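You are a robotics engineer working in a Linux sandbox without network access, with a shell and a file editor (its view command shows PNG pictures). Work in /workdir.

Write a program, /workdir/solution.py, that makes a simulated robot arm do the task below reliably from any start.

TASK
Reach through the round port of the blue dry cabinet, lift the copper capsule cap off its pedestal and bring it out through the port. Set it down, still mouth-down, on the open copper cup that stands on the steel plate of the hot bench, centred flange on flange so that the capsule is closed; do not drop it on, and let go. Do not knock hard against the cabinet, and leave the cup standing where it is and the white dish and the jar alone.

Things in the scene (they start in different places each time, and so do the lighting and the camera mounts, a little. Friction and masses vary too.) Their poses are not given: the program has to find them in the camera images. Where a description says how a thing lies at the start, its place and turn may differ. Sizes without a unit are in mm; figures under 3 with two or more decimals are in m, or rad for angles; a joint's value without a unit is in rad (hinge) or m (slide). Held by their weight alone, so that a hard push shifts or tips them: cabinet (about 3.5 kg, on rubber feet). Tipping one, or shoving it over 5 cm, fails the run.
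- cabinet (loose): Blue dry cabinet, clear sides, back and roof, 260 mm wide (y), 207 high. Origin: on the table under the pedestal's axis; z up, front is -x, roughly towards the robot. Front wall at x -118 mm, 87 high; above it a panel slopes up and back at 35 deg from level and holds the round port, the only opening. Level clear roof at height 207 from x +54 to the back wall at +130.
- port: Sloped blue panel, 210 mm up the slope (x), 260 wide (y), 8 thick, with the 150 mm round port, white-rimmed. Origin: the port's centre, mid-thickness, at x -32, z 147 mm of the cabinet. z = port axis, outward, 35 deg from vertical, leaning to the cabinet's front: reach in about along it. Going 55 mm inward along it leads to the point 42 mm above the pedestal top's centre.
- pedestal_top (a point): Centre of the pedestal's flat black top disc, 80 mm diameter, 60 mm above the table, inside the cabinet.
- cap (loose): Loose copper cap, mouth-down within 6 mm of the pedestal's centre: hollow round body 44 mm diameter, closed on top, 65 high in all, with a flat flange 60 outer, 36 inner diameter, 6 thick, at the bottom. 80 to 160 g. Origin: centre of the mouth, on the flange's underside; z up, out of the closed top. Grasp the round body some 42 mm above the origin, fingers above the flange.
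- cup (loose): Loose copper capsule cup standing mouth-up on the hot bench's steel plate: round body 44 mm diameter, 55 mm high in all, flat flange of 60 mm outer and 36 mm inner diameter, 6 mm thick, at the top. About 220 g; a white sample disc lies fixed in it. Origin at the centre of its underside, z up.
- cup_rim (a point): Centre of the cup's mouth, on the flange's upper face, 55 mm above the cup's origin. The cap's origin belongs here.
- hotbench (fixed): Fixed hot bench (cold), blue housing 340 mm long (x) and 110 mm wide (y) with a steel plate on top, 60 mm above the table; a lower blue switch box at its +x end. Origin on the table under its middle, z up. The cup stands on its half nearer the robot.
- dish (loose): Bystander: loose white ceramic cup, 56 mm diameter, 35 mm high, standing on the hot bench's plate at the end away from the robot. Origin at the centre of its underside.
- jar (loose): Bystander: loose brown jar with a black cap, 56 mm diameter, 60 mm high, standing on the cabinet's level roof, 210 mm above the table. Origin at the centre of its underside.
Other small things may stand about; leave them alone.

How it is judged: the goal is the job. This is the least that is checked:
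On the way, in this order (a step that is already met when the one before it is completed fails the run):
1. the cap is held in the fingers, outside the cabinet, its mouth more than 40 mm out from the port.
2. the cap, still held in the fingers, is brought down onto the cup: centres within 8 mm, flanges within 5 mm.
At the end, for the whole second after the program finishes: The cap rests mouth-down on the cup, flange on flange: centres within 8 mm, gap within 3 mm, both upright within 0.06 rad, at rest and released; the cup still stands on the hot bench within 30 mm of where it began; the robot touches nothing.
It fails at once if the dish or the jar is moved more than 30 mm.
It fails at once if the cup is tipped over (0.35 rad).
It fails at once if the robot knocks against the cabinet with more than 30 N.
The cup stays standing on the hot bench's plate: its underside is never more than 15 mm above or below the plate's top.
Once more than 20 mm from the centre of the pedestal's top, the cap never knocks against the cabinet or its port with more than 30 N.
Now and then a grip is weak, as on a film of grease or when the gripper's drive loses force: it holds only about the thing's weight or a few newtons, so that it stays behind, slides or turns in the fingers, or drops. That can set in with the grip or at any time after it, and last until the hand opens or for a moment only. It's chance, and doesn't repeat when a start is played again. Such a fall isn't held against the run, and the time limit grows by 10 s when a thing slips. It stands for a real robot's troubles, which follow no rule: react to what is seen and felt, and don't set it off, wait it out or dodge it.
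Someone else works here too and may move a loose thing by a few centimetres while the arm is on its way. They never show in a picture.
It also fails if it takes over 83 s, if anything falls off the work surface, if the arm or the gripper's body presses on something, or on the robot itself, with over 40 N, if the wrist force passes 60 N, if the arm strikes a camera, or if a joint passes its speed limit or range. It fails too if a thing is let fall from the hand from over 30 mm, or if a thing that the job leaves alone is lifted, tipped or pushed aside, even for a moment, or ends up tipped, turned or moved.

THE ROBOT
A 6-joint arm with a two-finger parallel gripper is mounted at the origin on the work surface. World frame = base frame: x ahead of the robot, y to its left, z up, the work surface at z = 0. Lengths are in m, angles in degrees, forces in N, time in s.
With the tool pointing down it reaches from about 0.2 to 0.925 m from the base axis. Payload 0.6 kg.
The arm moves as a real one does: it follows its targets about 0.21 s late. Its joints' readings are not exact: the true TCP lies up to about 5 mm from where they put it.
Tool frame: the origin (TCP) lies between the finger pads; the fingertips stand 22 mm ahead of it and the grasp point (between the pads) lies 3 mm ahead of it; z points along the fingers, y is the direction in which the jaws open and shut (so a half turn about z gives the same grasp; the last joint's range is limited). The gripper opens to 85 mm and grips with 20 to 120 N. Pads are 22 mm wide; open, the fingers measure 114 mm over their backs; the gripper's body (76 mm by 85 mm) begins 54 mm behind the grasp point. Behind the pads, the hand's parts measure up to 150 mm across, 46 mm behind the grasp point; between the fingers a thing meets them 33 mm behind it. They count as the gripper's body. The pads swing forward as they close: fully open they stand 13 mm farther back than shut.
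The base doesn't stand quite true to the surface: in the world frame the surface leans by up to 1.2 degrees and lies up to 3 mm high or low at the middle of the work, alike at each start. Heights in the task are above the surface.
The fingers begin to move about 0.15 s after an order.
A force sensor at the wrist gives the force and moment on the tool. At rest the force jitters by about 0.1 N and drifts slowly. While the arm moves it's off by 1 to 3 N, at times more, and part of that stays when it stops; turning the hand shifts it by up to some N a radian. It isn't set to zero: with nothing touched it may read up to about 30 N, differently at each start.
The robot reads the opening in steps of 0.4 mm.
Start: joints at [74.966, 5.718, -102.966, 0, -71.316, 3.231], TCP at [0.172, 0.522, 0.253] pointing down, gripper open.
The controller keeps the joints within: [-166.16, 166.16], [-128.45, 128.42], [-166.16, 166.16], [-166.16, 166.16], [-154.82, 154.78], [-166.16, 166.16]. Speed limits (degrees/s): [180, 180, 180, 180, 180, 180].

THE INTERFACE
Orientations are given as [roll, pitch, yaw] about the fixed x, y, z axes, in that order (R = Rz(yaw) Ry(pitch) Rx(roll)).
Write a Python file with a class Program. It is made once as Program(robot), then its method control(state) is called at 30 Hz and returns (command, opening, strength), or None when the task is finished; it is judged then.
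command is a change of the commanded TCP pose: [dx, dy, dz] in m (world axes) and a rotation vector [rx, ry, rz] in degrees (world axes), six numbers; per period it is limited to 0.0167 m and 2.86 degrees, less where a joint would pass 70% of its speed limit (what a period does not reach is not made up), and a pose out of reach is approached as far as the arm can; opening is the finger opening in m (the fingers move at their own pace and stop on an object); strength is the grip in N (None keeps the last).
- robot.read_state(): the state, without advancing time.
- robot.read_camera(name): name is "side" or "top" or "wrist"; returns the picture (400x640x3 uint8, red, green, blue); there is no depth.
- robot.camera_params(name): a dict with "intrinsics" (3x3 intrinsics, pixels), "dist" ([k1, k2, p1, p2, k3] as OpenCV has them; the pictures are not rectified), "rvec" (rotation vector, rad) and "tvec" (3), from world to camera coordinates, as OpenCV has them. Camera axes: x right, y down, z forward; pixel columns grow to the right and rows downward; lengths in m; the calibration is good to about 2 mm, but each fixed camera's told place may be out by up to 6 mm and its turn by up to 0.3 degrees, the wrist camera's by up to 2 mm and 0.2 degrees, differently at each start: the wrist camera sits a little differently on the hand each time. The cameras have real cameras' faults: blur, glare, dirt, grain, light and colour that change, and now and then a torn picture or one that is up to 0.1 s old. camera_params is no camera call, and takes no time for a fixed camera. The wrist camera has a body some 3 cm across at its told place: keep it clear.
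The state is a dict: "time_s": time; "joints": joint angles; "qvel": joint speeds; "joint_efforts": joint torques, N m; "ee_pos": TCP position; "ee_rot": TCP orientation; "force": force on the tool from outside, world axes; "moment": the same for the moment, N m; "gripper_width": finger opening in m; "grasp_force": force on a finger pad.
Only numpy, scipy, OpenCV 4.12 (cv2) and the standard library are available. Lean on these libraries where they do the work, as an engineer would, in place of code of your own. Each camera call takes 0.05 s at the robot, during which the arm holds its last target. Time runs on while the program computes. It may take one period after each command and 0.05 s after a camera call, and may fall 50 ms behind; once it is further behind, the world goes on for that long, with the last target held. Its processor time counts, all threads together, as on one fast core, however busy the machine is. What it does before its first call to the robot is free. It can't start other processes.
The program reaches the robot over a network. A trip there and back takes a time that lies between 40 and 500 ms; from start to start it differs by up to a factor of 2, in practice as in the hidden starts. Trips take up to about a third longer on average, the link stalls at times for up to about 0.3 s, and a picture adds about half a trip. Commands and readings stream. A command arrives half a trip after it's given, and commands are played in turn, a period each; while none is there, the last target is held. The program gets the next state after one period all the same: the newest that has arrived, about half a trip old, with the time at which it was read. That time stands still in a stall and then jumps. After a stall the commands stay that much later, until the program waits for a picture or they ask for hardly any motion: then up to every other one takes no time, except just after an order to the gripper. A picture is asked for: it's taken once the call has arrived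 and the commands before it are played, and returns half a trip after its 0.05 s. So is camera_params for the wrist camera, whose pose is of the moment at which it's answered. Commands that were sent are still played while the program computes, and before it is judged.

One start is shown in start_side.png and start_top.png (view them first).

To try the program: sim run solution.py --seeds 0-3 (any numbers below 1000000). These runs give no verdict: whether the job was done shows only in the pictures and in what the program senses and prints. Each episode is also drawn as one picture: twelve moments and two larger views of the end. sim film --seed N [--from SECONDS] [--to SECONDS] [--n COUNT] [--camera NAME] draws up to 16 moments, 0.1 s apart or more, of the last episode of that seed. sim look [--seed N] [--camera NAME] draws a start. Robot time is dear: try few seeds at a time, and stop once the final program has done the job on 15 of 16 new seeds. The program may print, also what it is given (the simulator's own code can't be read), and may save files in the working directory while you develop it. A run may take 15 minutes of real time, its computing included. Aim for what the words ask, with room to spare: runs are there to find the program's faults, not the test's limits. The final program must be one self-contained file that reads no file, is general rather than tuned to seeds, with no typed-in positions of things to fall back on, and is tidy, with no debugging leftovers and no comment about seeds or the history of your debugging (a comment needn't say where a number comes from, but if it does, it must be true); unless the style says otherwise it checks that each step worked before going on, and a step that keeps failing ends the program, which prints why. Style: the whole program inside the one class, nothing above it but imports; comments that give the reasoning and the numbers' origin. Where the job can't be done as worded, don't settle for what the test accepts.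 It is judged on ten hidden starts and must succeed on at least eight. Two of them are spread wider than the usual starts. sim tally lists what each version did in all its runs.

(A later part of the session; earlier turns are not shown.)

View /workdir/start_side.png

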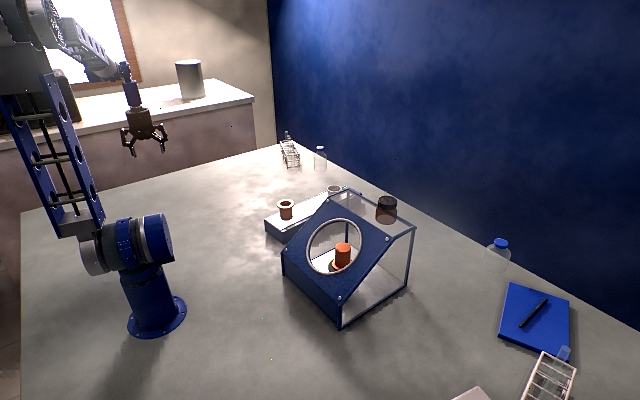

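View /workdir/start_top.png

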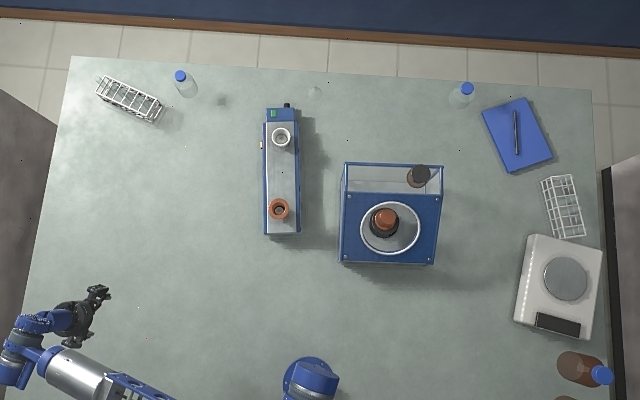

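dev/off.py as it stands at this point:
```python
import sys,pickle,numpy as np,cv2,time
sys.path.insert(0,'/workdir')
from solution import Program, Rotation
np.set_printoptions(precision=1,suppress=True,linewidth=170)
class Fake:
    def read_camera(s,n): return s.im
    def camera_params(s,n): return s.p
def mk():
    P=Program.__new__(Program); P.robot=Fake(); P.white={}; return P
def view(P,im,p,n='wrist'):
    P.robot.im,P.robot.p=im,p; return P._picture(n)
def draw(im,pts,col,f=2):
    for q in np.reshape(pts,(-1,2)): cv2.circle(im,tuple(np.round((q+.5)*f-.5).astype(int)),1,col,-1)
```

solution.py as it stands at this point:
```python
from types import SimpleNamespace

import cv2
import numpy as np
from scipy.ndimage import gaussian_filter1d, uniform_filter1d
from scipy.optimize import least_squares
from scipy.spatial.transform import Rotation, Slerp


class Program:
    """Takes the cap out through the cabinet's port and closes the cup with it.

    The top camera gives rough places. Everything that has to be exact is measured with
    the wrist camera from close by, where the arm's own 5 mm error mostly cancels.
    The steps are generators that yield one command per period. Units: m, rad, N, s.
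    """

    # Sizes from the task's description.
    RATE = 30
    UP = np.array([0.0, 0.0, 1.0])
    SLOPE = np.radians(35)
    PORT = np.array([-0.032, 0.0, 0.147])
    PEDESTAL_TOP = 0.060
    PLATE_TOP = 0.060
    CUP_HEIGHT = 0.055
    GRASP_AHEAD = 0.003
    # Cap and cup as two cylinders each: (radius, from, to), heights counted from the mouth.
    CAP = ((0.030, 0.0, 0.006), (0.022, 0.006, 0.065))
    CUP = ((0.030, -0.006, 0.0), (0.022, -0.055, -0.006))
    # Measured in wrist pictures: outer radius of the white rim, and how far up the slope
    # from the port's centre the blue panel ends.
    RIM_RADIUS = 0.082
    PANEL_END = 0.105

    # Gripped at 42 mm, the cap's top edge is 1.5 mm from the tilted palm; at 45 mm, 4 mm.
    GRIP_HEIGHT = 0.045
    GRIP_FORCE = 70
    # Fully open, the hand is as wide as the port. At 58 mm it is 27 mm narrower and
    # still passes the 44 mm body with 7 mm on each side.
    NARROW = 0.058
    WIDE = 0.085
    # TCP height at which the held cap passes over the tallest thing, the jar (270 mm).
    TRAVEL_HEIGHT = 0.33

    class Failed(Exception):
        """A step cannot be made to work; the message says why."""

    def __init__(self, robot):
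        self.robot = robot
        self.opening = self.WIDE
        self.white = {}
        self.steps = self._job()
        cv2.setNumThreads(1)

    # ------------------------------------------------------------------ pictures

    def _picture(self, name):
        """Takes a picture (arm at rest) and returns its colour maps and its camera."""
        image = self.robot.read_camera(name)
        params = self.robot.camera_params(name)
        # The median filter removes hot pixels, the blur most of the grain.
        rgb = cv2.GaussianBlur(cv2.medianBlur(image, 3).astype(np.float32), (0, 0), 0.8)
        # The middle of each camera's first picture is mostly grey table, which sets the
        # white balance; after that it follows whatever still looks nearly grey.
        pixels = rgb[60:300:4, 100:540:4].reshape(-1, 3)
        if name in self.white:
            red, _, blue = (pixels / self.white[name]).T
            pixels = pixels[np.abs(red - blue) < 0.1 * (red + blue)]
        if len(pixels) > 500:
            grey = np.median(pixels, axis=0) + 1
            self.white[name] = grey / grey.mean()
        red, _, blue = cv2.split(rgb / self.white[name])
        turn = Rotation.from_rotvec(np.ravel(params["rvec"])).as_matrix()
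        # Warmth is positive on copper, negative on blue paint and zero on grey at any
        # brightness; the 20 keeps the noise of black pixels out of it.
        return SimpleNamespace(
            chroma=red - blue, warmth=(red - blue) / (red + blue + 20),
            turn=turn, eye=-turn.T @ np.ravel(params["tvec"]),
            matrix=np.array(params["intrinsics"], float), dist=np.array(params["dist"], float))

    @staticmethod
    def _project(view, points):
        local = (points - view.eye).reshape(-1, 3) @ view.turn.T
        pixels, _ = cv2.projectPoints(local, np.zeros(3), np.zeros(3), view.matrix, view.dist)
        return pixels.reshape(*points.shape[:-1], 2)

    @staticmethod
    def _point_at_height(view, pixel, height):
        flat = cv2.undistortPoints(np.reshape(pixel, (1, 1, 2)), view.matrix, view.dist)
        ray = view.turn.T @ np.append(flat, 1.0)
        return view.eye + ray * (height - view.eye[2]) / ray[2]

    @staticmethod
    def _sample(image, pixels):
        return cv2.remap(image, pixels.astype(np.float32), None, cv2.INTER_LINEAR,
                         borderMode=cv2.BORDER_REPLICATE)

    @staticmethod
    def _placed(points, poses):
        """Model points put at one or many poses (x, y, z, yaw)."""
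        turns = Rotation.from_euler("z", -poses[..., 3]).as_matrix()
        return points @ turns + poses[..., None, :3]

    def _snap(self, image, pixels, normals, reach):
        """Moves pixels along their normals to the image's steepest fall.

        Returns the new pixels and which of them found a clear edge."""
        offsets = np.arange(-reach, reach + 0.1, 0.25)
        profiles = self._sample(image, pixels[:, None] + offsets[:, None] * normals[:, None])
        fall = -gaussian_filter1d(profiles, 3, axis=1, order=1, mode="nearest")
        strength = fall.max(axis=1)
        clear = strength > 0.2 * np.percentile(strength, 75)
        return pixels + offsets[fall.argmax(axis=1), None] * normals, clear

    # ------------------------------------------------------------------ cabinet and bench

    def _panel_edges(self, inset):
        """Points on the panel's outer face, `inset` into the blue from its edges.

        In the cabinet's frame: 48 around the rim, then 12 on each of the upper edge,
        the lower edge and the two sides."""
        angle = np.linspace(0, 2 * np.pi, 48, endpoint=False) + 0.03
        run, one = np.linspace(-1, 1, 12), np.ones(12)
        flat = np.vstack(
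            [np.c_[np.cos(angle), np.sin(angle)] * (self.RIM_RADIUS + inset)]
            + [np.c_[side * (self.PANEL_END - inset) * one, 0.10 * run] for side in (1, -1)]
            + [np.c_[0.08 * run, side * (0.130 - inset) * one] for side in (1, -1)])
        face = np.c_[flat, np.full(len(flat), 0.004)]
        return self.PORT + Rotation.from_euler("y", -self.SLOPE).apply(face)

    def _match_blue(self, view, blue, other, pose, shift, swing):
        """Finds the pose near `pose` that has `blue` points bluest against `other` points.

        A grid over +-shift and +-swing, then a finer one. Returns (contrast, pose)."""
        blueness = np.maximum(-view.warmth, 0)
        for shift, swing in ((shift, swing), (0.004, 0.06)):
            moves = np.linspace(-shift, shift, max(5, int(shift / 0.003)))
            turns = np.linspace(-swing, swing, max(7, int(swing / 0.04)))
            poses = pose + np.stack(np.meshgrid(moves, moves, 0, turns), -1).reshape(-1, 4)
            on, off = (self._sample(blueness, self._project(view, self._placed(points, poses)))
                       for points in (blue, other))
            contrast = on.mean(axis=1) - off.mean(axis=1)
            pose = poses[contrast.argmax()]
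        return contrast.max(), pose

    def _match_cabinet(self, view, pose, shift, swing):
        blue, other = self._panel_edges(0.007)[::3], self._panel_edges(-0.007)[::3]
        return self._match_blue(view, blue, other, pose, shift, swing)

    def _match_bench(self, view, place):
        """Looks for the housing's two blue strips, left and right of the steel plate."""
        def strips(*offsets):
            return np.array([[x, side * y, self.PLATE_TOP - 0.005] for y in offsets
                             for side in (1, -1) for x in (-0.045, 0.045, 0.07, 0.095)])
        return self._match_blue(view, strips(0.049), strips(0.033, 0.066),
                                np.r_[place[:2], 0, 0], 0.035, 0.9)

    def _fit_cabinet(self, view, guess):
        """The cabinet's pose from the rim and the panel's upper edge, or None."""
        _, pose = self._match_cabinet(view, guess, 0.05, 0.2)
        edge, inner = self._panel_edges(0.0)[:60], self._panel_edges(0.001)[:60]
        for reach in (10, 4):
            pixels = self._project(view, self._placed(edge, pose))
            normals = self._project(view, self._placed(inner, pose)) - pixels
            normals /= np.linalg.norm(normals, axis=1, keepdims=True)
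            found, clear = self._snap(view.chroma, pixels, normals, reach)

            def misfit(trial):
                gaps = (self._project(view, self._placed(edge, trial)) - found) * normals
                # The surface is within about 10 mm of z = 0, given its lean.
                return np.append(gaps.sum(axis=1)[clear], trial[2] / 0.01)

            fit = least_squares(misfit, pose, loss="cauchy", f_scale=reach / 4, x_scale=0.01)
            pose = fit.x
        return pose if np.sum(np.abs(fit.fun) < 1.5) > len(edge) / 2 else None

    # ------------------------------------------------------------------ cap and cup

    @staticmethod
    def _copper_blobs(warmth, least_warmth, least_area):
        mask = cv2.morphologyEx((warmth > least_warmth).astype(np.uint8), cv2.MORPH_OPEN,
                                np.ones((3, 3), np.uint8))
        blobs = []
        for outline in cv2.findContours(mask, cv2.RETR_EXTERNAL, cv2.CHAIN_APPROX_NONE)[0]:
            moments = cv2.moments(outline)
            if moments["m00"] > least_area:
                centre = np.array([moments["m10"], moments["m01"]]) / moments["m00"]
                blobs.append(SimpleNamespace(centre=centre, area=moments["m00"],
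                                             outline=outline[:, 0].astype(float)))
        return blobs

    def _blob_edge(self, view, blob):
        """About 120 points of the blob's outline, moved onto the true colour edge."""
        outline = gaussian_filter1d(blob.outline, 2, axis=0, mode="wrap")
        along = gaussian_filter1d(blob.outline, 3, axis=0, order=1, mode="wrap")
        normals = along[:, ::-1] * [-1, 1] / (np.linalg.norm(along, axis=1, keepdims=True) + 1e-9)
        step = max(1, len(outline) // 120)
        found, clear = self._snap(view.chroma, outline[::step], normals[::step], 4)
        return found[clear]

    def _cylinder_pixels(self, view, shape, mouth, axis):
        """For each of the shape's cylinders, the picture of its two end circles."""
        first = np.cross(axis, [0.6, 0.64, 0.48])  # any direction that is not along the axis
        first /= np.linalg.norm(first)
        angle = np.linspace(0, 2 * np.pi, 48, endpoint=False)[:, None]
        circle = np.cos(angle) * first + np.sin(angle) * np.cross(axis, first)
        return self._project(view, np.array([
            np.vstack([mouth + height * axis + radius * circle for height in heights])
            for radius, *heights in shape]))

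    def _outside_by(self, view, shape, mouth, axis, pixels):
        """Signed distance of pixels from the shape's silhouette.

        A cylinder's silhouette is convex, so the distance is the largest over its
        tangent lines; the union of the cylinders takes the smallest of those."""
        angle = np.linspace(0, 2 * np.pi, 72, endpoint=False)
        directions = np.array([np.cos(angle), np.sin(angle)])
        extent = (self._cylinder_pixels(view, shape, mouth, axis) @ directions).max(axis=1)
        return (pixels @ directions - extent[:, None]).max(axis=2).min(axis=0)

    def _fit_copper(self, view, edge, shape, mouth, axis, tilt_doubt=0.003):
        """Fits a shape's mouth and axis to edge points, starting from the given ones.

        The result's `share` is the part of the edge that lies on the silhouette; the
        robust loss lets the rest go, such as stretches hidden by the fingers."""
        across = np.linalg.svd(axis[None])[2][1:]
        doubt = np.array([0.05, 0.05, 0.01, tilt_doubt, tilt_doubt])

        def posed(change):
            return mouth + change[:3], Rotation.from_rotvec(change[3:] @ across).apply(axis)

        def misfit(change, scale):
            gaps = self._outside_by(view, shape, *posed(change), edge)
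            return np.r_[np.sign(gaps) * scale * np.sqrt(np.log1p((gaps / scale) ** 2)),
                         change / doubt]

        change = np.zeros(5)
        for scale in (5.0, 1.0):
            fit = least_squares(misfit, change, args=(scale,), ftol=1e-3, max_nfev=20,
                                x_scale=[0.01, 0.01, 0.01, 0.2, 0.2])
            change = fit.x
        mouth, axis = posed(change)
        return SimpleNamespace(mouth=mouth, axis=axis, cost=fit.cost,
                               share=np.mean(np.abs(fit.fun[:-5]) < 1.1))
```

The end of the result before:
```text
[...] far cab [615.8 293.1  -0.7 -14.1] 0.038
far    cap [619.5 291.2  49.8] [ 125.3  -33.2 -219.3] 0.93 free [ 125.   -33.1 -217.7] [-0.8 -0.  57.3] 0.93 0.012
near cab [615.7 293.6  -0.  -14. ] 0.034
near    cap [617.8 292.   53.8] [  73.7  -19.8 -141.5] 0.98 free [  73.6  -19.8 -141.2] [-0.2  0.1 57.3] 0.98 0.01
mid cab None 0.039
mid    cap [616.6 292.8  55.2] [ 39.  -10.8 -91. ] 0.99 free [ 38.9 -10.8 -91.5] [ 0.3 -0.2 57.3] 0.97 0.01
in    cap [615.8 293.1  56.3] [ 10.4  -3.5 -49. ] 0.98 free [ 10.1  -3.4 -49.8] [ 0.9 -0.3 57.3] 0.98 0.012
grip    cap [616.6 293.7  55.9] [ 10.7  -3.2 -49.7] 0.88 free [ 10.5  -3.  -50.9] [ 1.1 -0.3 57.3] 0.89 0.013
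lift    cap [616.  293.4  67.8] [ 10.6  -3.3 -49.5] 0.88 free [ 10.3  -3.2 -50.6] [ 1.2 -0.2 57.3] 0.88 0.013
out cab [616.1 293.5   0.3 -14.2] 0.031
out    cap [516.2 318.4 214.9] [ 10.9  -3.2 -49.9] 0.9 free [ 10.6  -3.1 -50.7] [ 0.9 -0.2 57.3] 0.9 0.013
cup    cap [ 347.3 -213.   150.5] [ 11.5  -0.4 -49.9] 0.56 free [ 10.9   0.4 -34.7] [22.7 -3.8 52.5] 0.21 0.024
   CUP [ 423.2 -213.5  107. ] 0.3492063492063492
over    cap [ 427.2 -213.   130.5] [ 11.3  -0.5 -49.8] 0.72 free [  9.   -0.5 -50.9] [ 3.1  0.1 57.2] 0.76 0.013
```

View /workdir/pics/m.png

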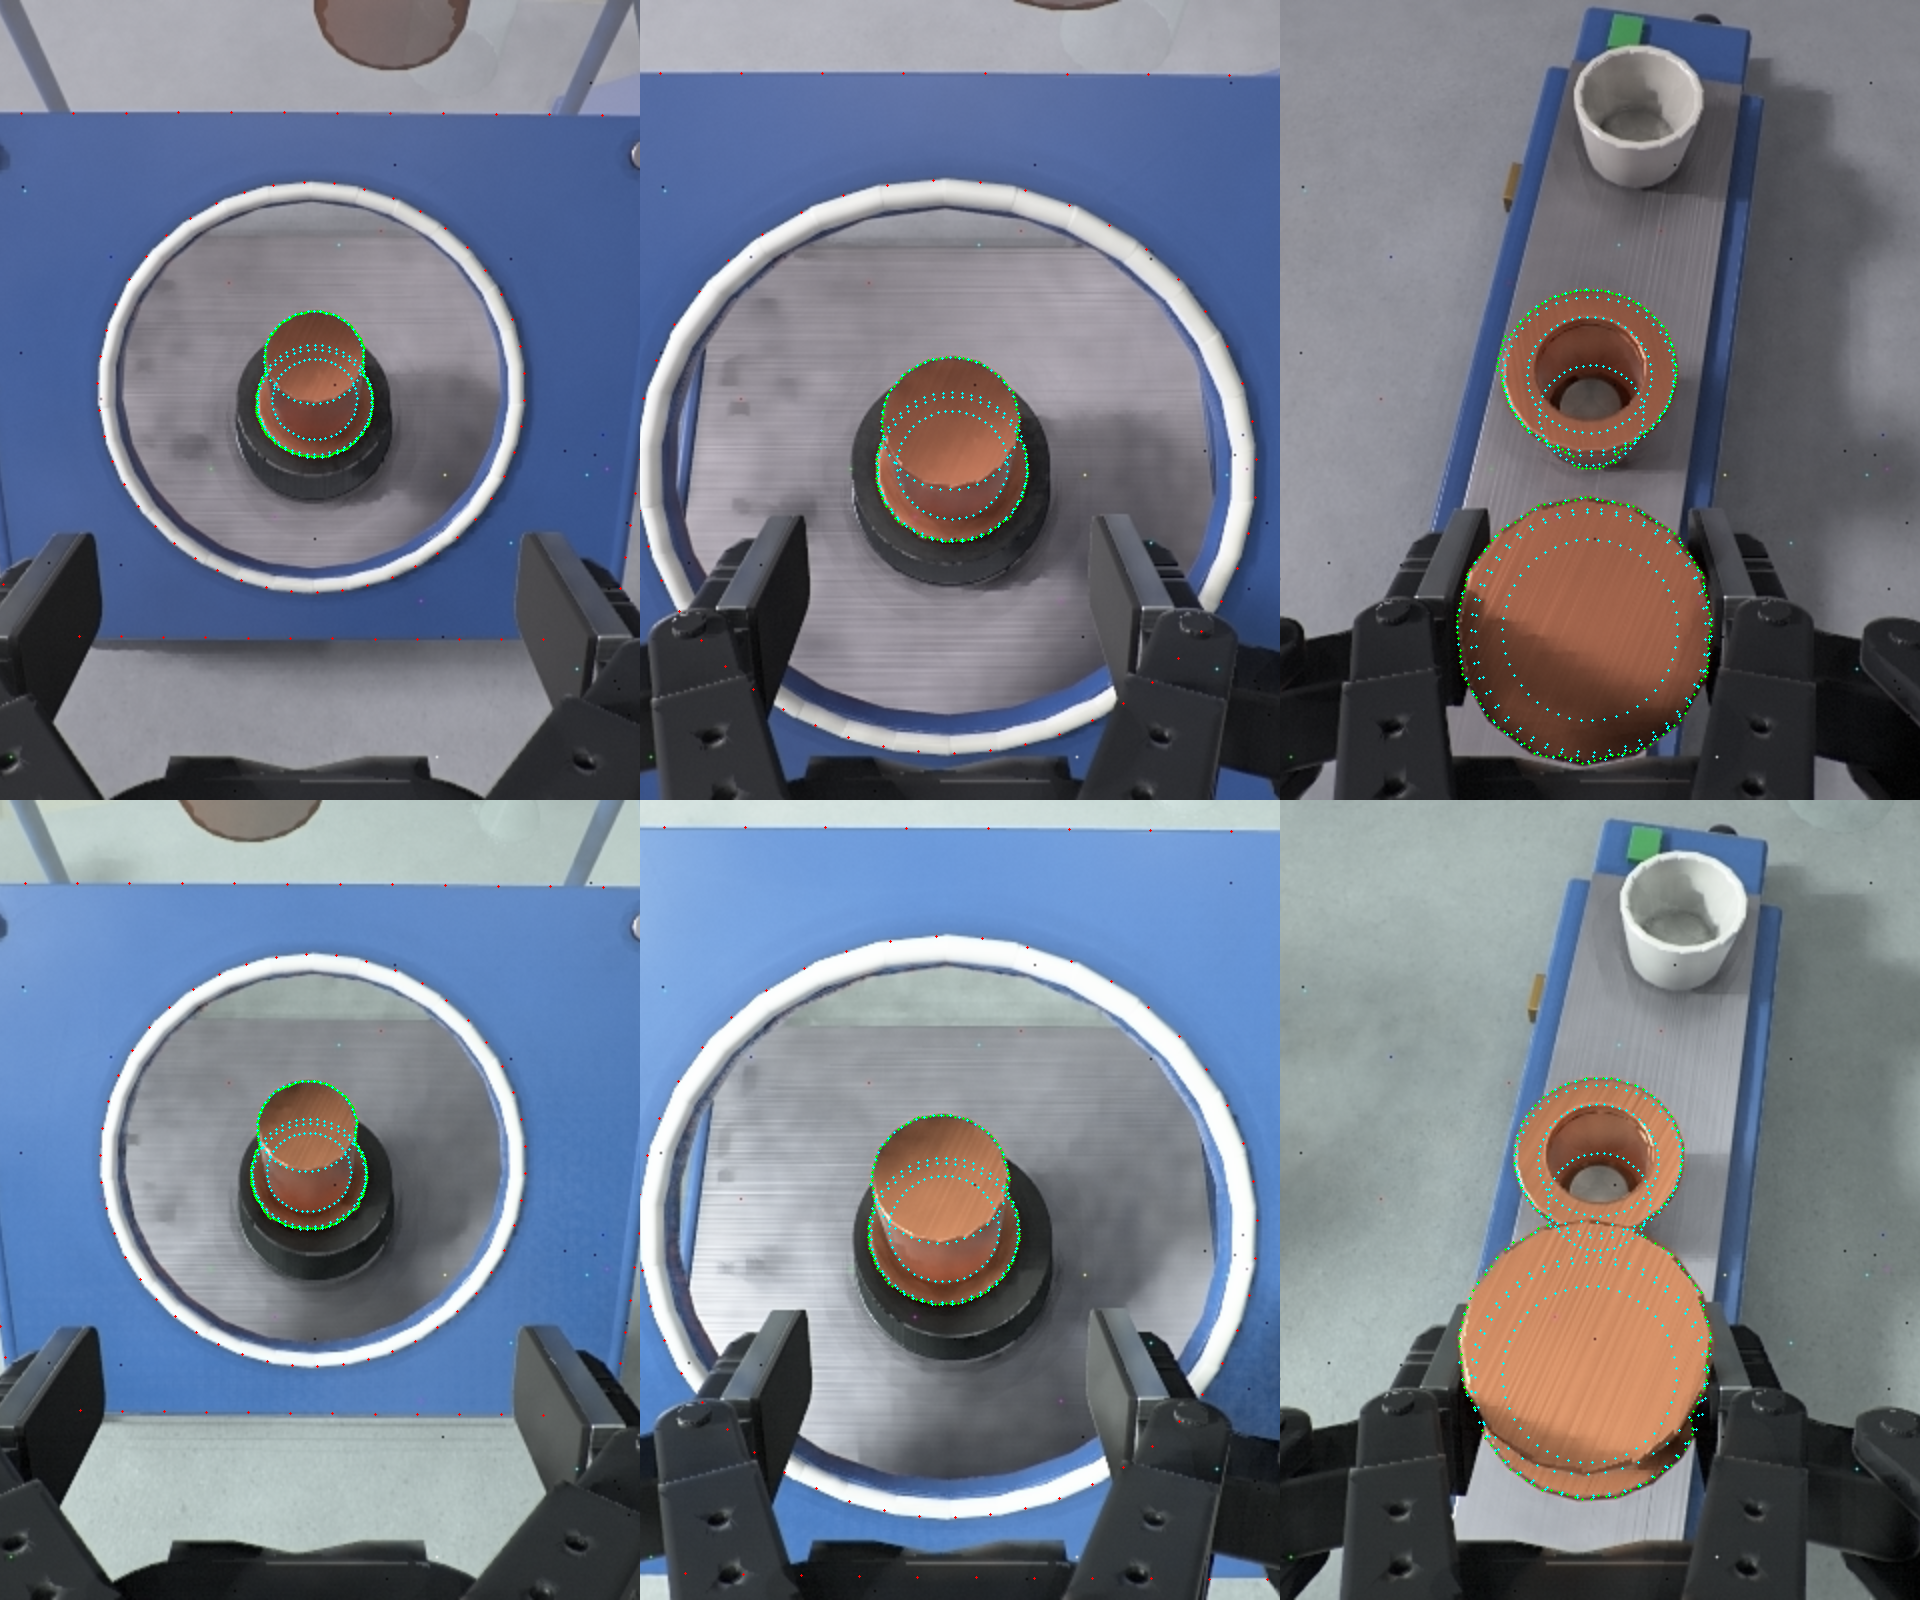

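```bash
cd /workdir; cat > dev/t4.py <<'E'
from off import *
from scipy.optimize import least_squares
np.set_printoptions(precision=2)
for k,sd in ((8625,3),(48936,4),(72234,11)):
    P=mk(); view(P,*pickle.load(open(f'data/start{sd}.pkl','rb'))['wrist'])
    log,sh,cab,cup=pickle.load(open(f'data/p1_{k}.pkl','rb')); V=[]
    for t,im,p,st in sh:
        if t not in('far','near','mid','in'): continue
        v=view(P,im,p); m=np.r_[cab[:2],.06]
        B=P._copper_blobs(v.warmth,.14,500); u=P._project(v,m+[0,0,.035]); b=min(B,key=lambda b:np.linalg.norm(b.centre-u)); V.append((v,P._blob_edge(v,b)))
    f=lambda x:np.concatenate([P._outside_by(v,((x[3],0,.006),(x[4],.006,.065)),x[:3],P.UP,e) for v,e in V])
    r=least_squares(f,np.r_[m,.03,.022]); r=least_squares(f,r.x,loss='cauchy'); print(r.x*1000,np.std(r.fun))
for i in range(12):
    P=mk(); v=view(P,*pickle.load(open(f'data/start{i}.pkl','rb'))['top'],'top'); t=time.time(); o=[]
    for b in P._copper_blobs(v.warmth,.07,100):
        x=P._point_at_height(v,b.centre,.1); s,q=P._match_bench(v,x); o.append('%s a%d cab %.2f bench %.3f y%.0f'%(x[:2],b.area,P._match_cabinet(v,np.r_[x[:2],0,0],.025,.9)[0],s,q[3]*57.3))
    print(i,o,round(time.time()-t,2))
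E
python3 dev/t4.py
```

```text
[ 600.42 -337.44   54.51   29.91   21.72] 0.6469642663118097
[607.68 244.11  60.81  29.31  21.14] 0.5435190218213921
[615.3  292.92  61.51  29.12  21.04] 1.1861554932158724
0 ['[ 0.   -0.69] a872 cab 0.03 bench 0.055 y-11', '[ 0.11 -0.71] a977 cab 0.04 bench 0.039 y-48', '[0.63 0.17] a352 cab 0.18 bench 0.058 y55', '[ 0.65 -0.18] a419 cab 0.03 bench 0.172 y6'] 0.13
1 ['[-0.01 -0.68] a991 cab 0.03 bench 0.058 y-11', '[ 0.1 -0.7] a983 cab 0.04 bench 0.044 y-48', '[ 0.49 -0.28] a465 cab 0.25 bench 0.074 y-45', '[0.56 0.16] a370 cab 0.02 bench 0.166 y-2'] 0.12
2 ['[-0.   -0.69] a1079 cab 0.02 bench 0.059 y-11', '[ 0.11 -0.71] a986 cab 0.04 bench 0.041 y-48', '[ 0.51 -0.1 ] a438 cab 0.05 bench 0.166 y-13', '[0.6 0.1] a446 cab 0.24 bench 0.060 y55', '[ 0.63 -0.81] a105 cab 0.00 bench 0.018 y43', '[0.74 0.14] a115 cab 0.02 bench 0.059 y-7'] 0.18
3 ['[ 0.02 -0.69] a268 cab 0.04 bench 0.036 y-28', '[ 0.11 -0.72] a956 cab 0.02 bench 0.041 y-54', '[0.5  0.09] a418 cab 0.03 bench 0.200 y-10', '[ 0.59 -0.33] a496 cab 0.27 bench 0.080 y-31', '[0.58 0.8 ] a108 cab 0.00 bench 0.000 y-55', '[ 0.73 -0.38] a116 cab 0.04 bench 0.038 y-44'] 0.18
4 ['[ 0.1  -0.72] a675 cab 0.01 bench 0.040 y-41', '[ 0.59 -0.27] a407 cab 0.03 bench 0.160 y-10', '[0.59 0.24] a499 cab 0.26 bench 0.071 y50', '[0.47 0.84] a3661 cab 0.00 bench 0.000 y-55'] 0.12
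5 ['[0.03 0.65] a159 cab 0.03 bench 0.041 y52', '[-0.01 -0.69] a935 cab 0.03 bench 0.052 y-11', '[ 0.11 -0.71] a824 cab 0.04 bench 0.037 y-49', '[0.61 0.12] a379 cab 0.05 bench 0.149 y-13', '[ 0.62 -0.13] a424 cab 0.22 bench 0.046 y52'] 0.15
6 ['[ 0.01 -0.7 ] a494 cab 0.03 bench 0.039 y-37', '[ 0.11 -0.72] a1054 cab 0.02 bench 0.043 y-55', '[0.64 0.1 ] a506 cab 0.18 bench 0.038 y-53', '[ 0.66 -0.25] a428 cab 0.03 bench 0.159 y-5', '[0.77 0.06] a116 cab 0.03 bench 0.075 y-4', '[0.92 0.36] a107 cab 0.02 bench 0.063 y55', '[ 0.93 -0.02] a115 cab 0.01 bench 0.021 y48', '[ 0.95 -0.11] a105 cab 0.01 bench 0.000 y48', '[0.94 0.85] a112 cab 0.00 bench 0.000 y-55'] 0.26
7 ['[ 0.11 -0.71] a1002 cab 0.03 bench 0.046 y-55', '[0.5  0.17] a403 cab 0.03 bench 0.193 y10', '[ 0.64 -0.16] a476 cab 0.24 bench 0.046 y46'] 0.09
8 ['[-0.01 -0.7 ] a1074 cab 0.03 bench 0.053 y-11', '[0.2  0.82] a398 cab 0.03 bench 0.026 y48', '[ 0.11 -0.71] a989 cab 0.04 bench 0.040 y-54', '[0.35 0.82] a975 cab 0.00 bench 0.000 y-55', '[0.52 0.27] a496 cab 0.24 bench 0.055 y-6', '[ 0.43 -0.8 ] a121 cab 0.00 bench 0.000 y2', '[ 0.62 -0.29] a386 cab 0.03 bench 0.168 y-4', '[0.86 0.85] a392 cab 0.00 bench 0.008 y9', '[ 0.85 -0.9 ] a691 cab 0.01 bench 0.013 y33'] 0.26
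9 ['[-0.   -0.69] a1009 cab 0.02 bench 0.053 y-10', '[ 0.11 -0.71] a969 cab 0.04 bench 0.042 y-47', '[0.58 0.22] a285 cab 0.02 bench 0.145 y12', '[ 0.59 -0.08] a447 cab 0.24 bench 0.052 y55'] 0.12
10 ['[-0.   -0.69] a841 cab 0.03 bench 0.053 y-11', '[ 0.11 -0.71] a928 cab 0.04 bench 0.041 y-54', '[ 0.47 -0.3 ] a412 cab 0.03 bench 0.177 y10', '[0.62 0.14] a453 cab 0.24 bench 0.053 y55'] 0.13
11 ['[ 0.01 -0.69] a286 cab 0.03 bench 0.030 y-29', '[ 0.1  -0.71] a857 cab 0.02 bench 0.033 y-48', '[ 0.42 -0.21] a334 cab 0.01 bench 0.124 y-10', '[0.6  0.29] a366 cab 0.18 bench 0.048 y55'] 0.12
```

```bash
cd /workdir; cat > dev/edit1.py <<'E'
s=open('solution.py').read()
def rep(a,b):
    global s
    assert s.count(a)==1,a
    s=s.replace(a,b)
rep('''    CAP = ((0.030, 0.0, 0.006), (0.022, 0.006, 0.065))
    CUP = ((0.030, -0.006, 0.0), (0.022, -0.055, -0.006))
''','''    # The radii are 0.7 mm under the nominal ones: fits to pictures from several distances
    # showed the faceted, shaded outlines to be about that much smaller.
    CAP = ((0.0293, 0.0, 0.006), (0.0213, 0.006, 0.065))
    CUP = ((0.0293, -0.006, 0.0), (0.0213, -0.055, -0.006))
''')
rep('''    def __init__(self, robot):''','''    class Retry(Exception):
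        """This attempt went wrong, and the cap has to be found and taken anew."""

    def __init__(self, robot):''')
rep('''        self.white = {}
        self.steps = self._job()
        cv2.setNumThreads(1)
''','''        self.white = {}
        self.mount = None  # the wrist camera's turn and place in the tool frame
        self.held = None  # the cap's mouth and axis in the tool frame while it is gripped
        self.steps = self._job()
        cv2.setNumThreads(1)

    def control(self, state):
        self.state = state
        try:
            return next(self.steps), self.opening, self.GRIP_FORCE
        except StopIteration:
            return None
        except self.Failed as reason:
            print(f"Giving up: {reason}")
            return None
''')
rep('''        params = self.robot.camera_params(name)
''','''        self.state = self.robot.read_state()
        turn, eye, params = self._camera_pose(name)
''')
rep('''        turn = Rotation.from_rotvec(np.ravel(params["rvec"])).as_matrix()
        # Warmth''','''        # Warmth''')
rep('''            chroma=red - blue, warmth=(red - blue) / (red + blue + 20),
            turn=turn, eye=-turn.T @ np.ravel(params["tvec"]),
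''','''            chroma=red - blue, warmth=(red - blue) / (red + blue + 20), turn=turn, eye=eye,
''')
rep('''    def _picture(self''','''    def _camera_pose(self, name):
        """A camera's turn (world to camera), place and parameters.

        Asking for the wrist camera's costs a network trip, so its mount is kept."""
        place, hand = self._measured_pose()
        if name == "wrist" and self.mount:
            turn, eye, params = self.mount
            return turn @ hand.as_matrix().T, place + hand.apply(eye), params
        params = self.robot.camera_params(name)
        turn = Rotation.from_rotvec(np.ravel(params["rvec"])).as_matrix()
        eye = -turn.T @ np.ravel(params["tvec"])
        if name == "wrist":
            self.mount = turn @ hand.as_matrix(), hand.inv().apply(eye - place), params
        return turn, eye, params

    def _picture(self''')
rep('''            return mouth + change[:3], Rotation.from_rotvec(change[3:] @ across).apply(axis)
''','''            # A cap that turns does so about the place where it is gripped.
            turned = Rotation.from_rotvec(change[3:] @ across).apply(axis)
            return mouth + change[:3] + self.GRIP_HEIGHT * (axis - turned), turned
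''')
s+='''
    def _find_standing(self, view, shape, mouth, within):
        """The upright cap or cup whose mouth is `within` of `mouth`, or None."""
        middle = np.mean([height for _, *heights in shape for height in heights]) * self.UP
        fits = []
        for blob in self._copper_blobs(view.warmth, 0.14, 800):
            start = self._point_at_height(view, blob.centre, (mouth + middle)[2]) - middle
            if np.linalg.norm(start - mouth) < within:
                fits.append(self._fit_copper(view, self._blob_edge(view, blob), shape, start,
                                             self.UP))
        fits = [fit for fit in fits if fit.share > 0.5 and abs(fit.mouth[2] - mouth[2]) < 0.02]
        return max(fits, key=lambda fit: fit.share).mouth if fits else None

    def _without(self, view, shape, mouth, axis):
        """The view with a known thing's silhouette, and 5 pixels around it, made grey."""
        warmth = view.warmth.copy()
        for pixels in self._cylinder_pixels(view, shape, mouth, axis):
            hull = cv2.convexHull(np.round(pixels).astype(np.int32))
            cv2.fillConvexPoly(warmth, hull, 0)
            cv2.polylines(warmth, [hull], True, 0, 10)
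        return SimpleNamespace(**{**vars(view), "warmth": warmth})

    def _find_held(self, view):
        """The cap's pose between the fingers, or None if it is not seen there."""
        place, hand = self._measured_pose()
        mouth, axis = place + hand.apply(self.held.mouth), hand.apply(self.held.axis)
        blobs = self._copper_blobs(view.warmth, 0.14, 5000)
        if not blobs:
            return None
        edge = self._blob_edge(view, max(blobs, key=lambda blob: blob.area))
        # Where the outline still lies as before, nothing has slipped, even if the cup's
        # outline runs into it.
        near = np.abs(self._outside_by(view, self.CAP, mouth, axis, edge)) < 2
        if near.mean() > 0.9:
            edge = edge[near]
        slid = self._fit_copper(view, edge, self.CAP, mouth, axis)
        turned = self._fit_copper(view, edge, self.CAP, mouth, axis, tilt_doubt=0.1)
        # A free fit's tilt scatters by a degree, so a turn has to be clear to count.
        has_turned = turned.axis @ axis < np.cos(0.04) and turned.share > slid.share + 0.08
        fit = turned if has_turned else slid
        return fit if fit.share > 0.45 else None

    def _look(self, find, camera="wrist"):
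        """Applies `find` to a new picture; up to three, as one may be torn or blurred."""
        for _ in range(3):
            view = self._picture(camera)
            found = find(view)
            if found is not None:
                break
        return found, view

    # ------------------------------------------------------------------ motion

    def _measured_pose(self):
        return (np.array(self.state["ee_pos"]),
                Rotation.from_euler("xyz", self.state["ee_rot"], degrees=True))

    @staticmethod
    def _leaning(yaw, tilt):
        """The hand pointing `tilt` from straight down towards `yaw`, camera uppermost."""
        return Rotation.from_euler("xyz", [np.pi, -tilt, yaw])

    def _step(self, place, hand):
        """The command that takes the commanded pose to this one."""
        command = np.r_[place - self.place, (hand * self.hand.inv()).as_rotvec(degrees=True)]
        self.place, self.hand = place, hand
        return command

    def _wait(self, seconds):
        for _ in range(round(seconds * self.RATE)):
            yield np.zeros(6)

    def _settle(self):
        """Waits until the arm has caught up with its commands and stands still."""
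        for _ in range(3 * self.RATE):
            yield np.zeros(6)
            behind = np.linalg.norm(self.state["ee_pos"] - self.place)
            if behind < 0.002 and np.abs(self.state["qvel"]).max() < 0.6:
                return
        # Motion that the controller cut short is not made up: go on from where the arm is.
        self.place, self.hand = self._measured_pose()

    def _move(self, *poses, speed=0.3, force_limit=None):
        """Moves through (place, hand) poses and settles. False if a force stopped it."""
        places, hands = zip((self.place, self.hand), *poses)
        hands = Rotation.concatenate(hands)
        # 0.8 rad/s leaves the wrist joints, which may turn faster than the hand, in bounds.
        spans = np.maximum(np.linalg.norm(np.diff(places, axis=0), axis=1) / speed,
                           (hands[1:] * hands[:-1].inv()).magnitude() / 0.8) + 1e-3
        knots = np.r_[0, np.cumsum(spans)]
        # Two running means round off the start, the corners and the end, and keep the
        # acceleration near a tenth of gravity.
        blend = 2 * int(2 + 8 * speed) + 1
        times = np.clip(np.arange(-blend, knots[-1] * self.RATE + blend) / self.RATE, 0, knots[-1])
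        path = np.column_stack([np.interp(times, knots, row) for row in np.transpose(places)]
                               + [times])
        for _ in range(2):
            path = uniform_filter1d(path, blend, axis=0, mode="nearest")
        turns = Slerp(knots, hands)(np.clip(path[:, 3], 0, knots[-1]))
        free = np.array(self.state["force"])
        for place, hand in zip(path[:, :3], turns):
            if force_limit and np.linalg.norm(self.state["force"] - free) > force_limit:
                # The commands are ahead of the arm: take back what it has not yet done.
                yield from self._move(self._measured_pose(), speed=0.12)
                return False
            yield self._step(place, hand)
        yield from self._settle()
        return True

    def _travel(self, place, hand, *first):
        """Goes by way of the poses `first` up, over everything and down to a pose."""
        start, start_hand = first[-1] if first else (self.place, self.hand)
        over = [np.r_[point[:2], max(point[2], self.TRAVEL_HEIGHT)] for point in (start, place)]
        yield from self._move(*first, (over[0], start_hand), (over[1], hand), (place, hand))

    def _touch_down(self, depth):
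        """Lowers the hand by at most `depth` until the cap bears. True if it does."""
        readings = []
        for _ in range(6):
            readings.append(self.state["force"][2])
            yield np.zeros(6)
        free, lowest = np.mean(readings), self.place[2] - depth
        # At 4 mm/s the half second between touch and reaction costs 2 mm of overtravel;
        # the cap on the commands' lead keeps it to that when the link stalls.
        for _ in range(round((depth / 0.004 + 2) * self.RATE)):
            height = self.state["ee_pos"][2]
            readings.append(self.state["force"][2])
            # The cap weighs up to 1.6 N, so 3 N more means that it is being pressed on.
            if min(readings[-2:]) - free > 3:
                yield self._step(np.r_[self.place[:2], height], self.hand)
                yield from self._wait(0.4)
                return True
            target = max(self.place[2] - 0.004 / self.RATE, height - 0.0025, lowest)
            yield self._step(np.r_[self.place[:2], target], self.hand)
        return False

    def _open(self, opening):
        self.opening, self.held = opening, None
        for _ in range(3 * self.RATE):
            yield np.zeros(6)
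            if abs(self.state["gripper_width"] - opening) < 0.002:
                return
        raise self.Failed("the fingers do not open")

    def _gripping(self):
        """Whether the fingers are stopped by something as wide as the cap's body."""
        return 0.036 < self.state["gripper_width"] < 0.048

    def _check_hold(self):
        """Measures the cap in the hand anew. Returns how far its mouth slipped, and the view."""
        fit, view = self._look(self._find_held) if self._gripping() else (None, None)
        if fit is None:
            raise self.Retry("the cap is no longer in the fingers")
        place, hand = self._measured_pose()
        before = self.held.mouth
        self.held = SimpleNamespace(mouth=hand.inv().apply(fit.mouth - place),
                                    axis=hand.inv().apply(fit.axis))
        return (np.linalg.norm(self.held.mouth - before),
                self._without(view, self.CAP, fit.mouth, fit.axis))

    # ------------------------------------------------------------------ the job

    def _survey(self, view):
        """Rough (cabinet, bench, cup) from the top view, or None.

        Of the copper-coloured blobs, the cap is the one with the blue panel around it and
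        the cup the one between the bench's blue strips."""
        places = [self._point_at_height(view, blob.centre, 0.1)
                  for blob in self._copper_blobs(view.warmth, 0.07, 100) if blob.area < 900]
        places = [place for place in places if np.linalg.norm(place[:2]) < 0.925]
        if len(places) < 2:
            return None
        panel, cabinet = max((self._match_cabinet(view, np.r_[place[:2], 0, 0], 0.025, 0.9)
                              for place in places), key=lambda match: match[0])
        strips, bench, cup = max(((*self._match_bench(view, place), place) for place in places
                                  if np.linalg.norm(place[:2] - cabinet[:2]) > 0.15),
                                 key=lambda match: match[0], default=(0, None, None))
        if min(panel, strips) < 0.06:
            return None
        return cabinet, bench, np.r_[cup[:2], self.PLATE_TOP + self.CUP_HEIGHT]

    def _grip_place(self, mouth, axis, hand):
        """The TCP's place for gripping the cap with this hand."""
        return mouth + self.GRIP_HEIGHT * axis - hand.apply([0, 0, self.GRASP_AHEAD])

    def _cabinet_and_cap(self, view):
        cabinet = self._fit_cabinet(view, self.cabinet)
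        if cabinet is None:
            return None
        cap = self._find_standing(view, self.CAP, cabinet[:3] + self.PEDESTAL_TOP * self.UP, 0.05)
        return None if cap is None else (cabinet, cap)

    def _line_up_with_port(self):
        """Ends 100 mm short of the cap, aimed at it through the port's middle."""
        hand = self._leaning(self.cabinet[3], self.SLOPE)
        cap = self.cabinet[:3] + self.PEDESTAL_TOP * self.UP
        # From 170 mm the whole rim is in view.
        yield from self._travel(self._grip_place(cap, self.UP, hand) - hand.apply([0, 0, 0.17]),
                                hand)
        self.opening = self.NARROW
        for look in range(5):
            found, _ = self._look(self._cabinet_and_cap)
            if found is None:
                raise self.Retry("no cap is seen standing on the pedestal")
            moved = np.linalg.norm((found[1] - cap)[:2])
            self.cabinet, cap = found
            # The rim is the larger feature and tells the height better than the cap does.
            cap[2] = self.cabinet[2] + self.PEDESTAL_TOP
            # The cap is round, so for one that stands off centre the hand may turn about
            # it until the knuckles are in the middle of the port again.
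            ahead, aside, _ = Rotation.from_euler("z", -self.cabinet[3]).apply(
                cap - self.cabinet[:3]) - self.PORT
            turn = np.arctan2(aside - np.clip(aside, -0.003, 0.003), max(ahead, 0.02))
            hand = self._leaning(self.cabinet[3] + np.clip(turn, -0.4, 0.4), self.SLOPE)
            grip = self._grip_place(cap, self.UP, hand)
            if look > 0 and moved < 0.004:
                return cap, grip, hand
            yield from self._move((grip - hand.apply([0, 0, 0.10]), hand), speed=0.15)
        raise self.Retry("the cap's place does not settle")

    def _grip_and_lift(self, mouth, axis):
        """Closes on the cap and lifts it 12 mm. False, with the hand open, if it will not hold."""
        opening, place = self.opening, self.place
        for _ in range(3):
            self.opening = 0.0
            for _ in range(2 * self.RATE):
                yield np.zeros(6)
                if self.state["grasp_force"] > self.GRIP_FORCE / 2:
                    break
            yield from self._wait(0.2)
            self.held = SimpleNamespace(mouth=self.hand.inv().apply(mouth - place),
                                        axis=self.hand.inv().apply(axis))
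            try:
                self._check_hold()
                yield from self._move((place + 0.012 * self.UP, self.hand), speed=0.05)
                slip, _ = self._check_hold()
            except self.Retry:
                break
            if slip < 0.003 and self.state["grasp_force"] > self.GRIP_FORCE / 2:
                return True
            print("The grip is weak: setting the cap down to grip it again.")
            yield from self._move((place, self.hand), speed=0.02, force_limit=8)
            yield from self._open(opening)
        yield from self._open(opening)
        return False

    def _take_from_cabinet(self):
        """Grips and lifts the cap. Returns the pose that has it clear of the port."""
        cap, grip, hand = yield from self._line_up_with_port()
        back = -hand.apply([0, 0, 1])
        free = yield from self._move((grip + 0.09 * back, hand), (grip, hand),
                                     speed=0.05, force_limit=8)
        if free and (yield from self._grip_and_lift(cap, self.UP)):
            # The mouth starts 80 mm inside the port and so ends 80 mm outside it.
            return self.place + 0.16 * back, hand
        yield from self._move((grip + 0.15 * back, hand), speed=0.1)
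        raise self.Retry("the cap could not be gripped" if free else "the hand touched the port")

    def _pose_for_mouth(self, mouth, hand):
        """The pose closest to `hand` that holds the cap upright with its mouth there."""
        hand = Rotation.align_vectors(self.UP, hand.apply(self.held.axis))[0] * hand
        return mouth - hand.apply(self.held.mouth), hand

    def _put_on_cup(self, *first):
        """Carries the cap by way of `first` to the cup, sets it down and backs away."""
        yaw = self.bench[3]
        hand = self._leaning(yaw, self.SLOPE)
        # The held cap hides what is under it, so the cup is measured from 110 mm short.
        stand_off = np.array([-0.11 * np.cos(yaw), -0.11 * np.sin(yaw), 0.04])
        yield from self._travel(*self._pose_for_mouth(self.cup + stand_off, hand), *first)
        for _ in range(4):
            _, view = self._check_hold()
            cup = self._find_standing(view, self.CUP, self.cup, 0.09)
            if cup is not None:
                moved, self.cup = np.linalg.norm((cup - self.cup)[:2]), cup
                if moved < 0.02 and (yield from self._lower_onto_cup(hand)):
                    break
            yield from self._move((np.r_[self.place[:2], self._pose_for_mouth(self.cup + stand_off, hand)[0][2]], self.hand),
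                                  self._pose_for_mouth(self.cup + stand_off, hand), speed=0.15)
        else:
            raise self.Failed("the cap cannot be brought down centred on the cup")
        yield from self._open(0.07)
        yield from self._move((self.place - self.hand.apply([0, 0, 0.12]), self.hand), speed=0.12)

    def _lower_onto_cup(self, hand):
        """True when the cap, still held, bears on the cup and is centred."""
        yield from self._move(self._pose_for_mouth(self.cup + 0.03 * self.UP, hand),
                              self._pose_for_mouth(self.cup + 0.009 * self.UP, hand), speed=0.12)
        slip, view = self._check_hold()
        # From here the cap hides the cup entirely, unless the cup has been moved.
        middle = self._project(view, self.cup)
        if any(np.linalg.norm(blob.centre - middle) < 130
               for blob in self._copper_blobs(view.warmth, 0.2, 400)):
            return False
        if slip > 0.0015:
            yield from self._move(self._pose_for_mouth(self.cup + 0.009 * self.UP, hand), speed=0.05)
        yield from self._touch_down(0.019)
        self._check_hold()
        place, hand = self._measured_pose()
        miss = place + hand.apply(self.held.mouth) - self.cup
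        return np.linalg.norm(miss[:2]) < 0.004 and abs(miss[2]) < 0.008

    def _job(self):
        self.place, self.hand = self._measured_pose()
        found, _ = self._look(self._survey, "top")
        if found is None:
            raise self.Failed("the cabinet and the cup are not seen from above")
        self.cabinet, self.bench, self.cup = found
        self._picture("wrist")  # of the bare table, for the white balance
        outside = yield from self._take_from_cabinet()
        yield from self._move(outside, speed=0.15)
        yield from self._put_on_cup()
        cap, _ = self._look(lambda view: self._find_standing(view, self.CAP, self.cup, 0.05))
        print("final", (cap - self.cup) * 1000)
'''
open('solution.py','w').write(s)
E
python3 dev/edit1.py
cat > dev/tail.py <<'E'

import pickle,traceback
np.set_printoptions(precision=1,suppress=True,linewidth=170)
_P=Program
class Program(_P):
    def __init__(s,robot):
        s.shots=[]; s.log=[]; s.id=None; s.notes=[]
        class R:
            read_state=staticmethod(robot.read_state); camera_params=staticmethod(robot.camera_params)
            @staticmethod
            def read_camera(n):
                s.im=robot.read_camera(n); return s.im
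        super().__init__(R)
    def say(s,*a): print('%.1f'%s.state['time_s'],'#%d'%(len(s.shots)-1),*a)
    def _picture(s,n):
        v=super()._picture(n)
        p=dict(rvec=Rotation.from_matrix(v.turn).as_rotvec(),tvec=-v.turn@v.eye,intrinsics=v.matrix,dist=v.dist)
        s.shots.append((n,s.im,p,s.state,None if s.held is None else vars(s.held).copy(),[]))
        if s.id is None: s.id=int(abs(v.eye[0])*1e7)%100000; print('id',s.id)
        return v
    def _fit_copper(s,view,edge,shape,*a,**k):
        f=super()._fit_copper(view,edge,shape,*a,**k)
        s.shots[-1][5].append((edge,shape,vars(f).copy())); return f
    def _find_standing(s,view,shape,*a):
        f=super()._find_standing(view,shape,*a); s.say('cap' if shape is s.CAP else 'cup',None if f is None else f*1000,[round(float(x[2]['share']),2) for x in s.shots[-1][5] if x[1] is shape]); return f
    def _check_hold(s):
        r=super()._check_hold(); L=s._leaning(0,s.SLOPE)
        if r[0]>0.0015 or VERB: s.say('held slip %.1f'%(r[0]*1000),L.apply(s.held.mouth)*1000,L.apply(s.held.axis)[:2]*57.3,[round(float(x[2]['share']),2) for x in s.shots[-1][5]],'gf %.0f'%s.state['grasp_force'])
        return r
    def _touch_down(s,d):
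        z=s.place[2]; n=len(s.log); r=yield from super()._touch_down(d); F=np.array([l[0]['force'] for l in s.log[n:]])
        s.say('touch',r,'after %.1f'%((z-s.place[2])*1000),'peak %.1f end %.1f'%(F[:,2].max()-F[0,2],F[-1,2]-F[0,2])); return r
    def control(s,st):
        try: c=super().control(st)
        except Exception: print(traceback.format_exc()[-700:]); c=None
        if s.log and s.opening==0 and s.log[-1][0]['grasp_force']>35>=st['grasp_force']: s.say('FORCE LOST',st['ee_pos']*1000,st['gripper_width'])
        s.log.append((st,s.place,s.opening))
        if c is None: pickle.dump((s.log,s.shots),open('/workdir/data/r_%d.pkl'%s.id,'wb'))
        return c
E
cat > dev/go.sh <<'E'
#!/bin/bash
cd /workdir; (cat solution.py; echo "VERB=${2:-0}"; cat dev/tail.py $3) > dev/logged.py; sim run dev/logged.py --seeds $1 | sed 's/peaks (forces.*limit)://'
E
chmod +x dev/go.sh; time dev/go.sh 0-3 1
```

```text
seed 0: ran (35.11 s, 0.28 s of it while the program computed)
   {'wrist_N': 7.57, 'joint_speed': 0.51}
  printed:
    id 83440
    5.4 #2 cap [626.9 162.6  59.8] [0.95]
    7.5 #3 cap [626.5 162.8  60.8] [1.0]
    11.9 #4 held slip 1.4 [  1.7  -0.7 -48.6] [ 0.4 -0.2] [0.97, 0.97] gf 71
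    12.2 #4 FORCE LOST [625.2 163.4 108.7] 0.042586000000000006
    13.5 #5 held slip 3.7 [ -1.5  -0.5 -50.5] [ 9.1 -0.2] [0.4, 0.86] gf 23
    The grip is weak: setting the cap down to grip it again.
    16.7 #6 held slip 4.9 [  6.5  -0.6 -48.5] [ 0.3 -0.2] [0.94, 0.95] gf 73
    18.3 #7 held slip 0.3 [  6.3  -0.5 -48.7] [ 0.5 -0.3] [0.99, 0.99] gf 73
    24.4 #8 held slip 0.4 [  6.3  -0.6 -48.3] [ 0.7 -0.3] [0.97, 0.97] gf 73
    24.4 #8 cup [ 646.7 -187.7  109.3] [0.88]
    26.9 #9 held slip 0.2 [  6.2  -0.6 -48.5] [ 0.7 -0.2] [0.99, 0.99] gf 73
    30.1 #9 touch True after 5.9 peak 8.3 end 7.3
    30.6 #10 held slip 0.0 [  6.2  -0.6 -48.5] [ 0.8 -0.2] [0.99, 0.99] gf 73
    33.7 #11 cap [ 645.9 -188.   112. ] [0.89]
    final [-0.9 -0.4  2.8]
seed 1: ran (31.55 s, 0.23 s of it while the program computed)
   {'wrist_N': 7.15, 'joint_speed': 0.53}
  printed:
    id 11776
    6.3 #2 cap [ 494.2 -302.9   56.7] [0.99]
    8.4 #3 cap [ 494.1 -302.8   57.5] [1.0]
    12.6 #4 held slip 1.9 [  2.3   1.  -49. ] [0.4 0. ] [0.85, 0.86] gf 71
    14.2 #5 held slip 0.6 [  1.8   1.2 -49.1] [ 0.8 -0.1] [0.88, 0.9] gf 71
    20.4 #6 held slip 0.8 [  1.7   1.3 -49.9] [ 1.1 -0.2] [0.98, 0.97] gf 71
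    20.4 #6 cup [570.1 148.  113. ] [0.87]
    23.1 #7 held slip 0.1 [  1.6   1.3 -50. ] [ 1.2 -0.2] [0.98, 0.97] gf 71
    26.6 #7 touch True after 7.8 peak 7.8 end 7.7
    27.0 #8 held slip 0.3 [  1.4   1.5 -49.9] [ 1.4 -0.3] [0.85, 0.85] gf 71
    30.1 #9 cap [568.7 147.6 117.1] [0.99]
    final [-1.4 -0.4  4.1]
seed 2: ran (35.02 s, 0.44 s of it while the program computed)
   {'wrist_N': 9.53, 'joint_speed': 0.21}
  printed:
    id 26914
    5.5 #2 cap [599.   95.6  59. ] [1.0]
    7.7 #3 cap [598.7  96.   59.5] [0.99]
    12.0 #4 held slip 1.7 [  2.   -0.4 -49.1] [0.3 0. ] [0.87, 0.88] gf 71
    13.6 #5 held slip 9.6 [  6.9  -0.9 -57.3] [ 0.2 -0.1] [0.5, 0.53] gf 71
    The grip is weak: setting the cap down to grip it again.
    19.6 #6 held slip 3.3 [  4.4  -0.3 -48.8] [ 0.5 -0. ] [0.82, 0.82] gf 73
    23.6 #7 held slip 7.9 [  6.2  -1.3 -56.5] [0.3 0.1] [0.48, 0.51] gf 73
    The grip is weak: setting the cap down to grip it again.
    26.9 #8 held slip 3.0 [  4.5  -0.2 -48.5] [ 0.3 -0.1] [0.88, 0.87] gf 73
    28.7 #9 held slip 8.4 [  6.4  -1.4 -56.6] [0.2 0.1] [0.5, 0.51] gf 73
    The grip is weak: setting the cap down to grip it again.
    Traceback (most recent call last):
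      File "/workdir/dev/logged.py", line 626, in control
        try: c=super().control(st)
               ~~~~~~~~~~~~~~~^^^^
      File "/workdir/dev/logged.py", line 65, in control
        return next(self.steps), self.opening, self.GRIP_FORCE
               ~~~~^^^^^^^^^^^^
      File "/workdir/dev/logged.py", line 587, in _job
        outside = yield from self._take_from_cabinet()
                  ^^^^^^^^^^^^^^^^^^^^^^^^^^^^^^^^^^^^
      File "/workdir/dev/logged.py", line 534, in _take_from_cabinet
        raise self.Retry("the cap could not be gripped" if free else "the hand touched the port")
    program.Program.Retry: the cap could not be gripped
seed 3: ran (30.2 s, 0.29 s of it while the program computed)
   {'wrist_N': 6.91, 'joint_speed': 0.51}
  printed:
    id 57331
    6.3 #2 cap [ 599.7 -337.3   56.9] [1.0]
    8.3 #3 cap [ 599.6 -337.2   57.7] [1.0]
    12.3 #4 held slip 1.0 [  2.   -0.1 -48.5] [ 0.4 -0.2] [0.93, 0.98] gf 71
    13.8 #5 held slip 0.4 [  1.5  -0.  -48.5] [ 0.8 -0.3] [0.97, 0.98] gf 71
    19.9 #6 held slip 0.9 [  1.7   0.2 -49.4] [ 0.9 -0.4] [0.99, 0.99] gf 71
    19.9 #6 cup [499.5  88.9 114.3] [0.92]
    22.4 #7 held slip 0.3 [  1.6   0.3 -49.7] [ 1.  -0.4] [0.98, 0.98] gf 71
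    25.4 #7 touch True after 6.6 peak 8.1 end 7.3
    25.8 #8 held slip 0.1 [  1.6   0.3 -49.6] [ 1.1 -0.5] [0.97, 0.97] gf 71
    28.8 #9 cap [499.   88.4 117.6] [0.99]
    final [-0.5 -0.4  3.3]
seed 0 drawn, picture: /workdir/pics/film_19_0.png
seed 1 drawn, picture: /workdir/pics/film_19_1.png
seed 2 drawn, picture: /workdir/pics/film_19_2.png
seed 3 drawn, picture: /workdir/pics/film_19_3.png
4 run

real	0m39.862s
user	0m0.032s
sys	0m0.005s
```

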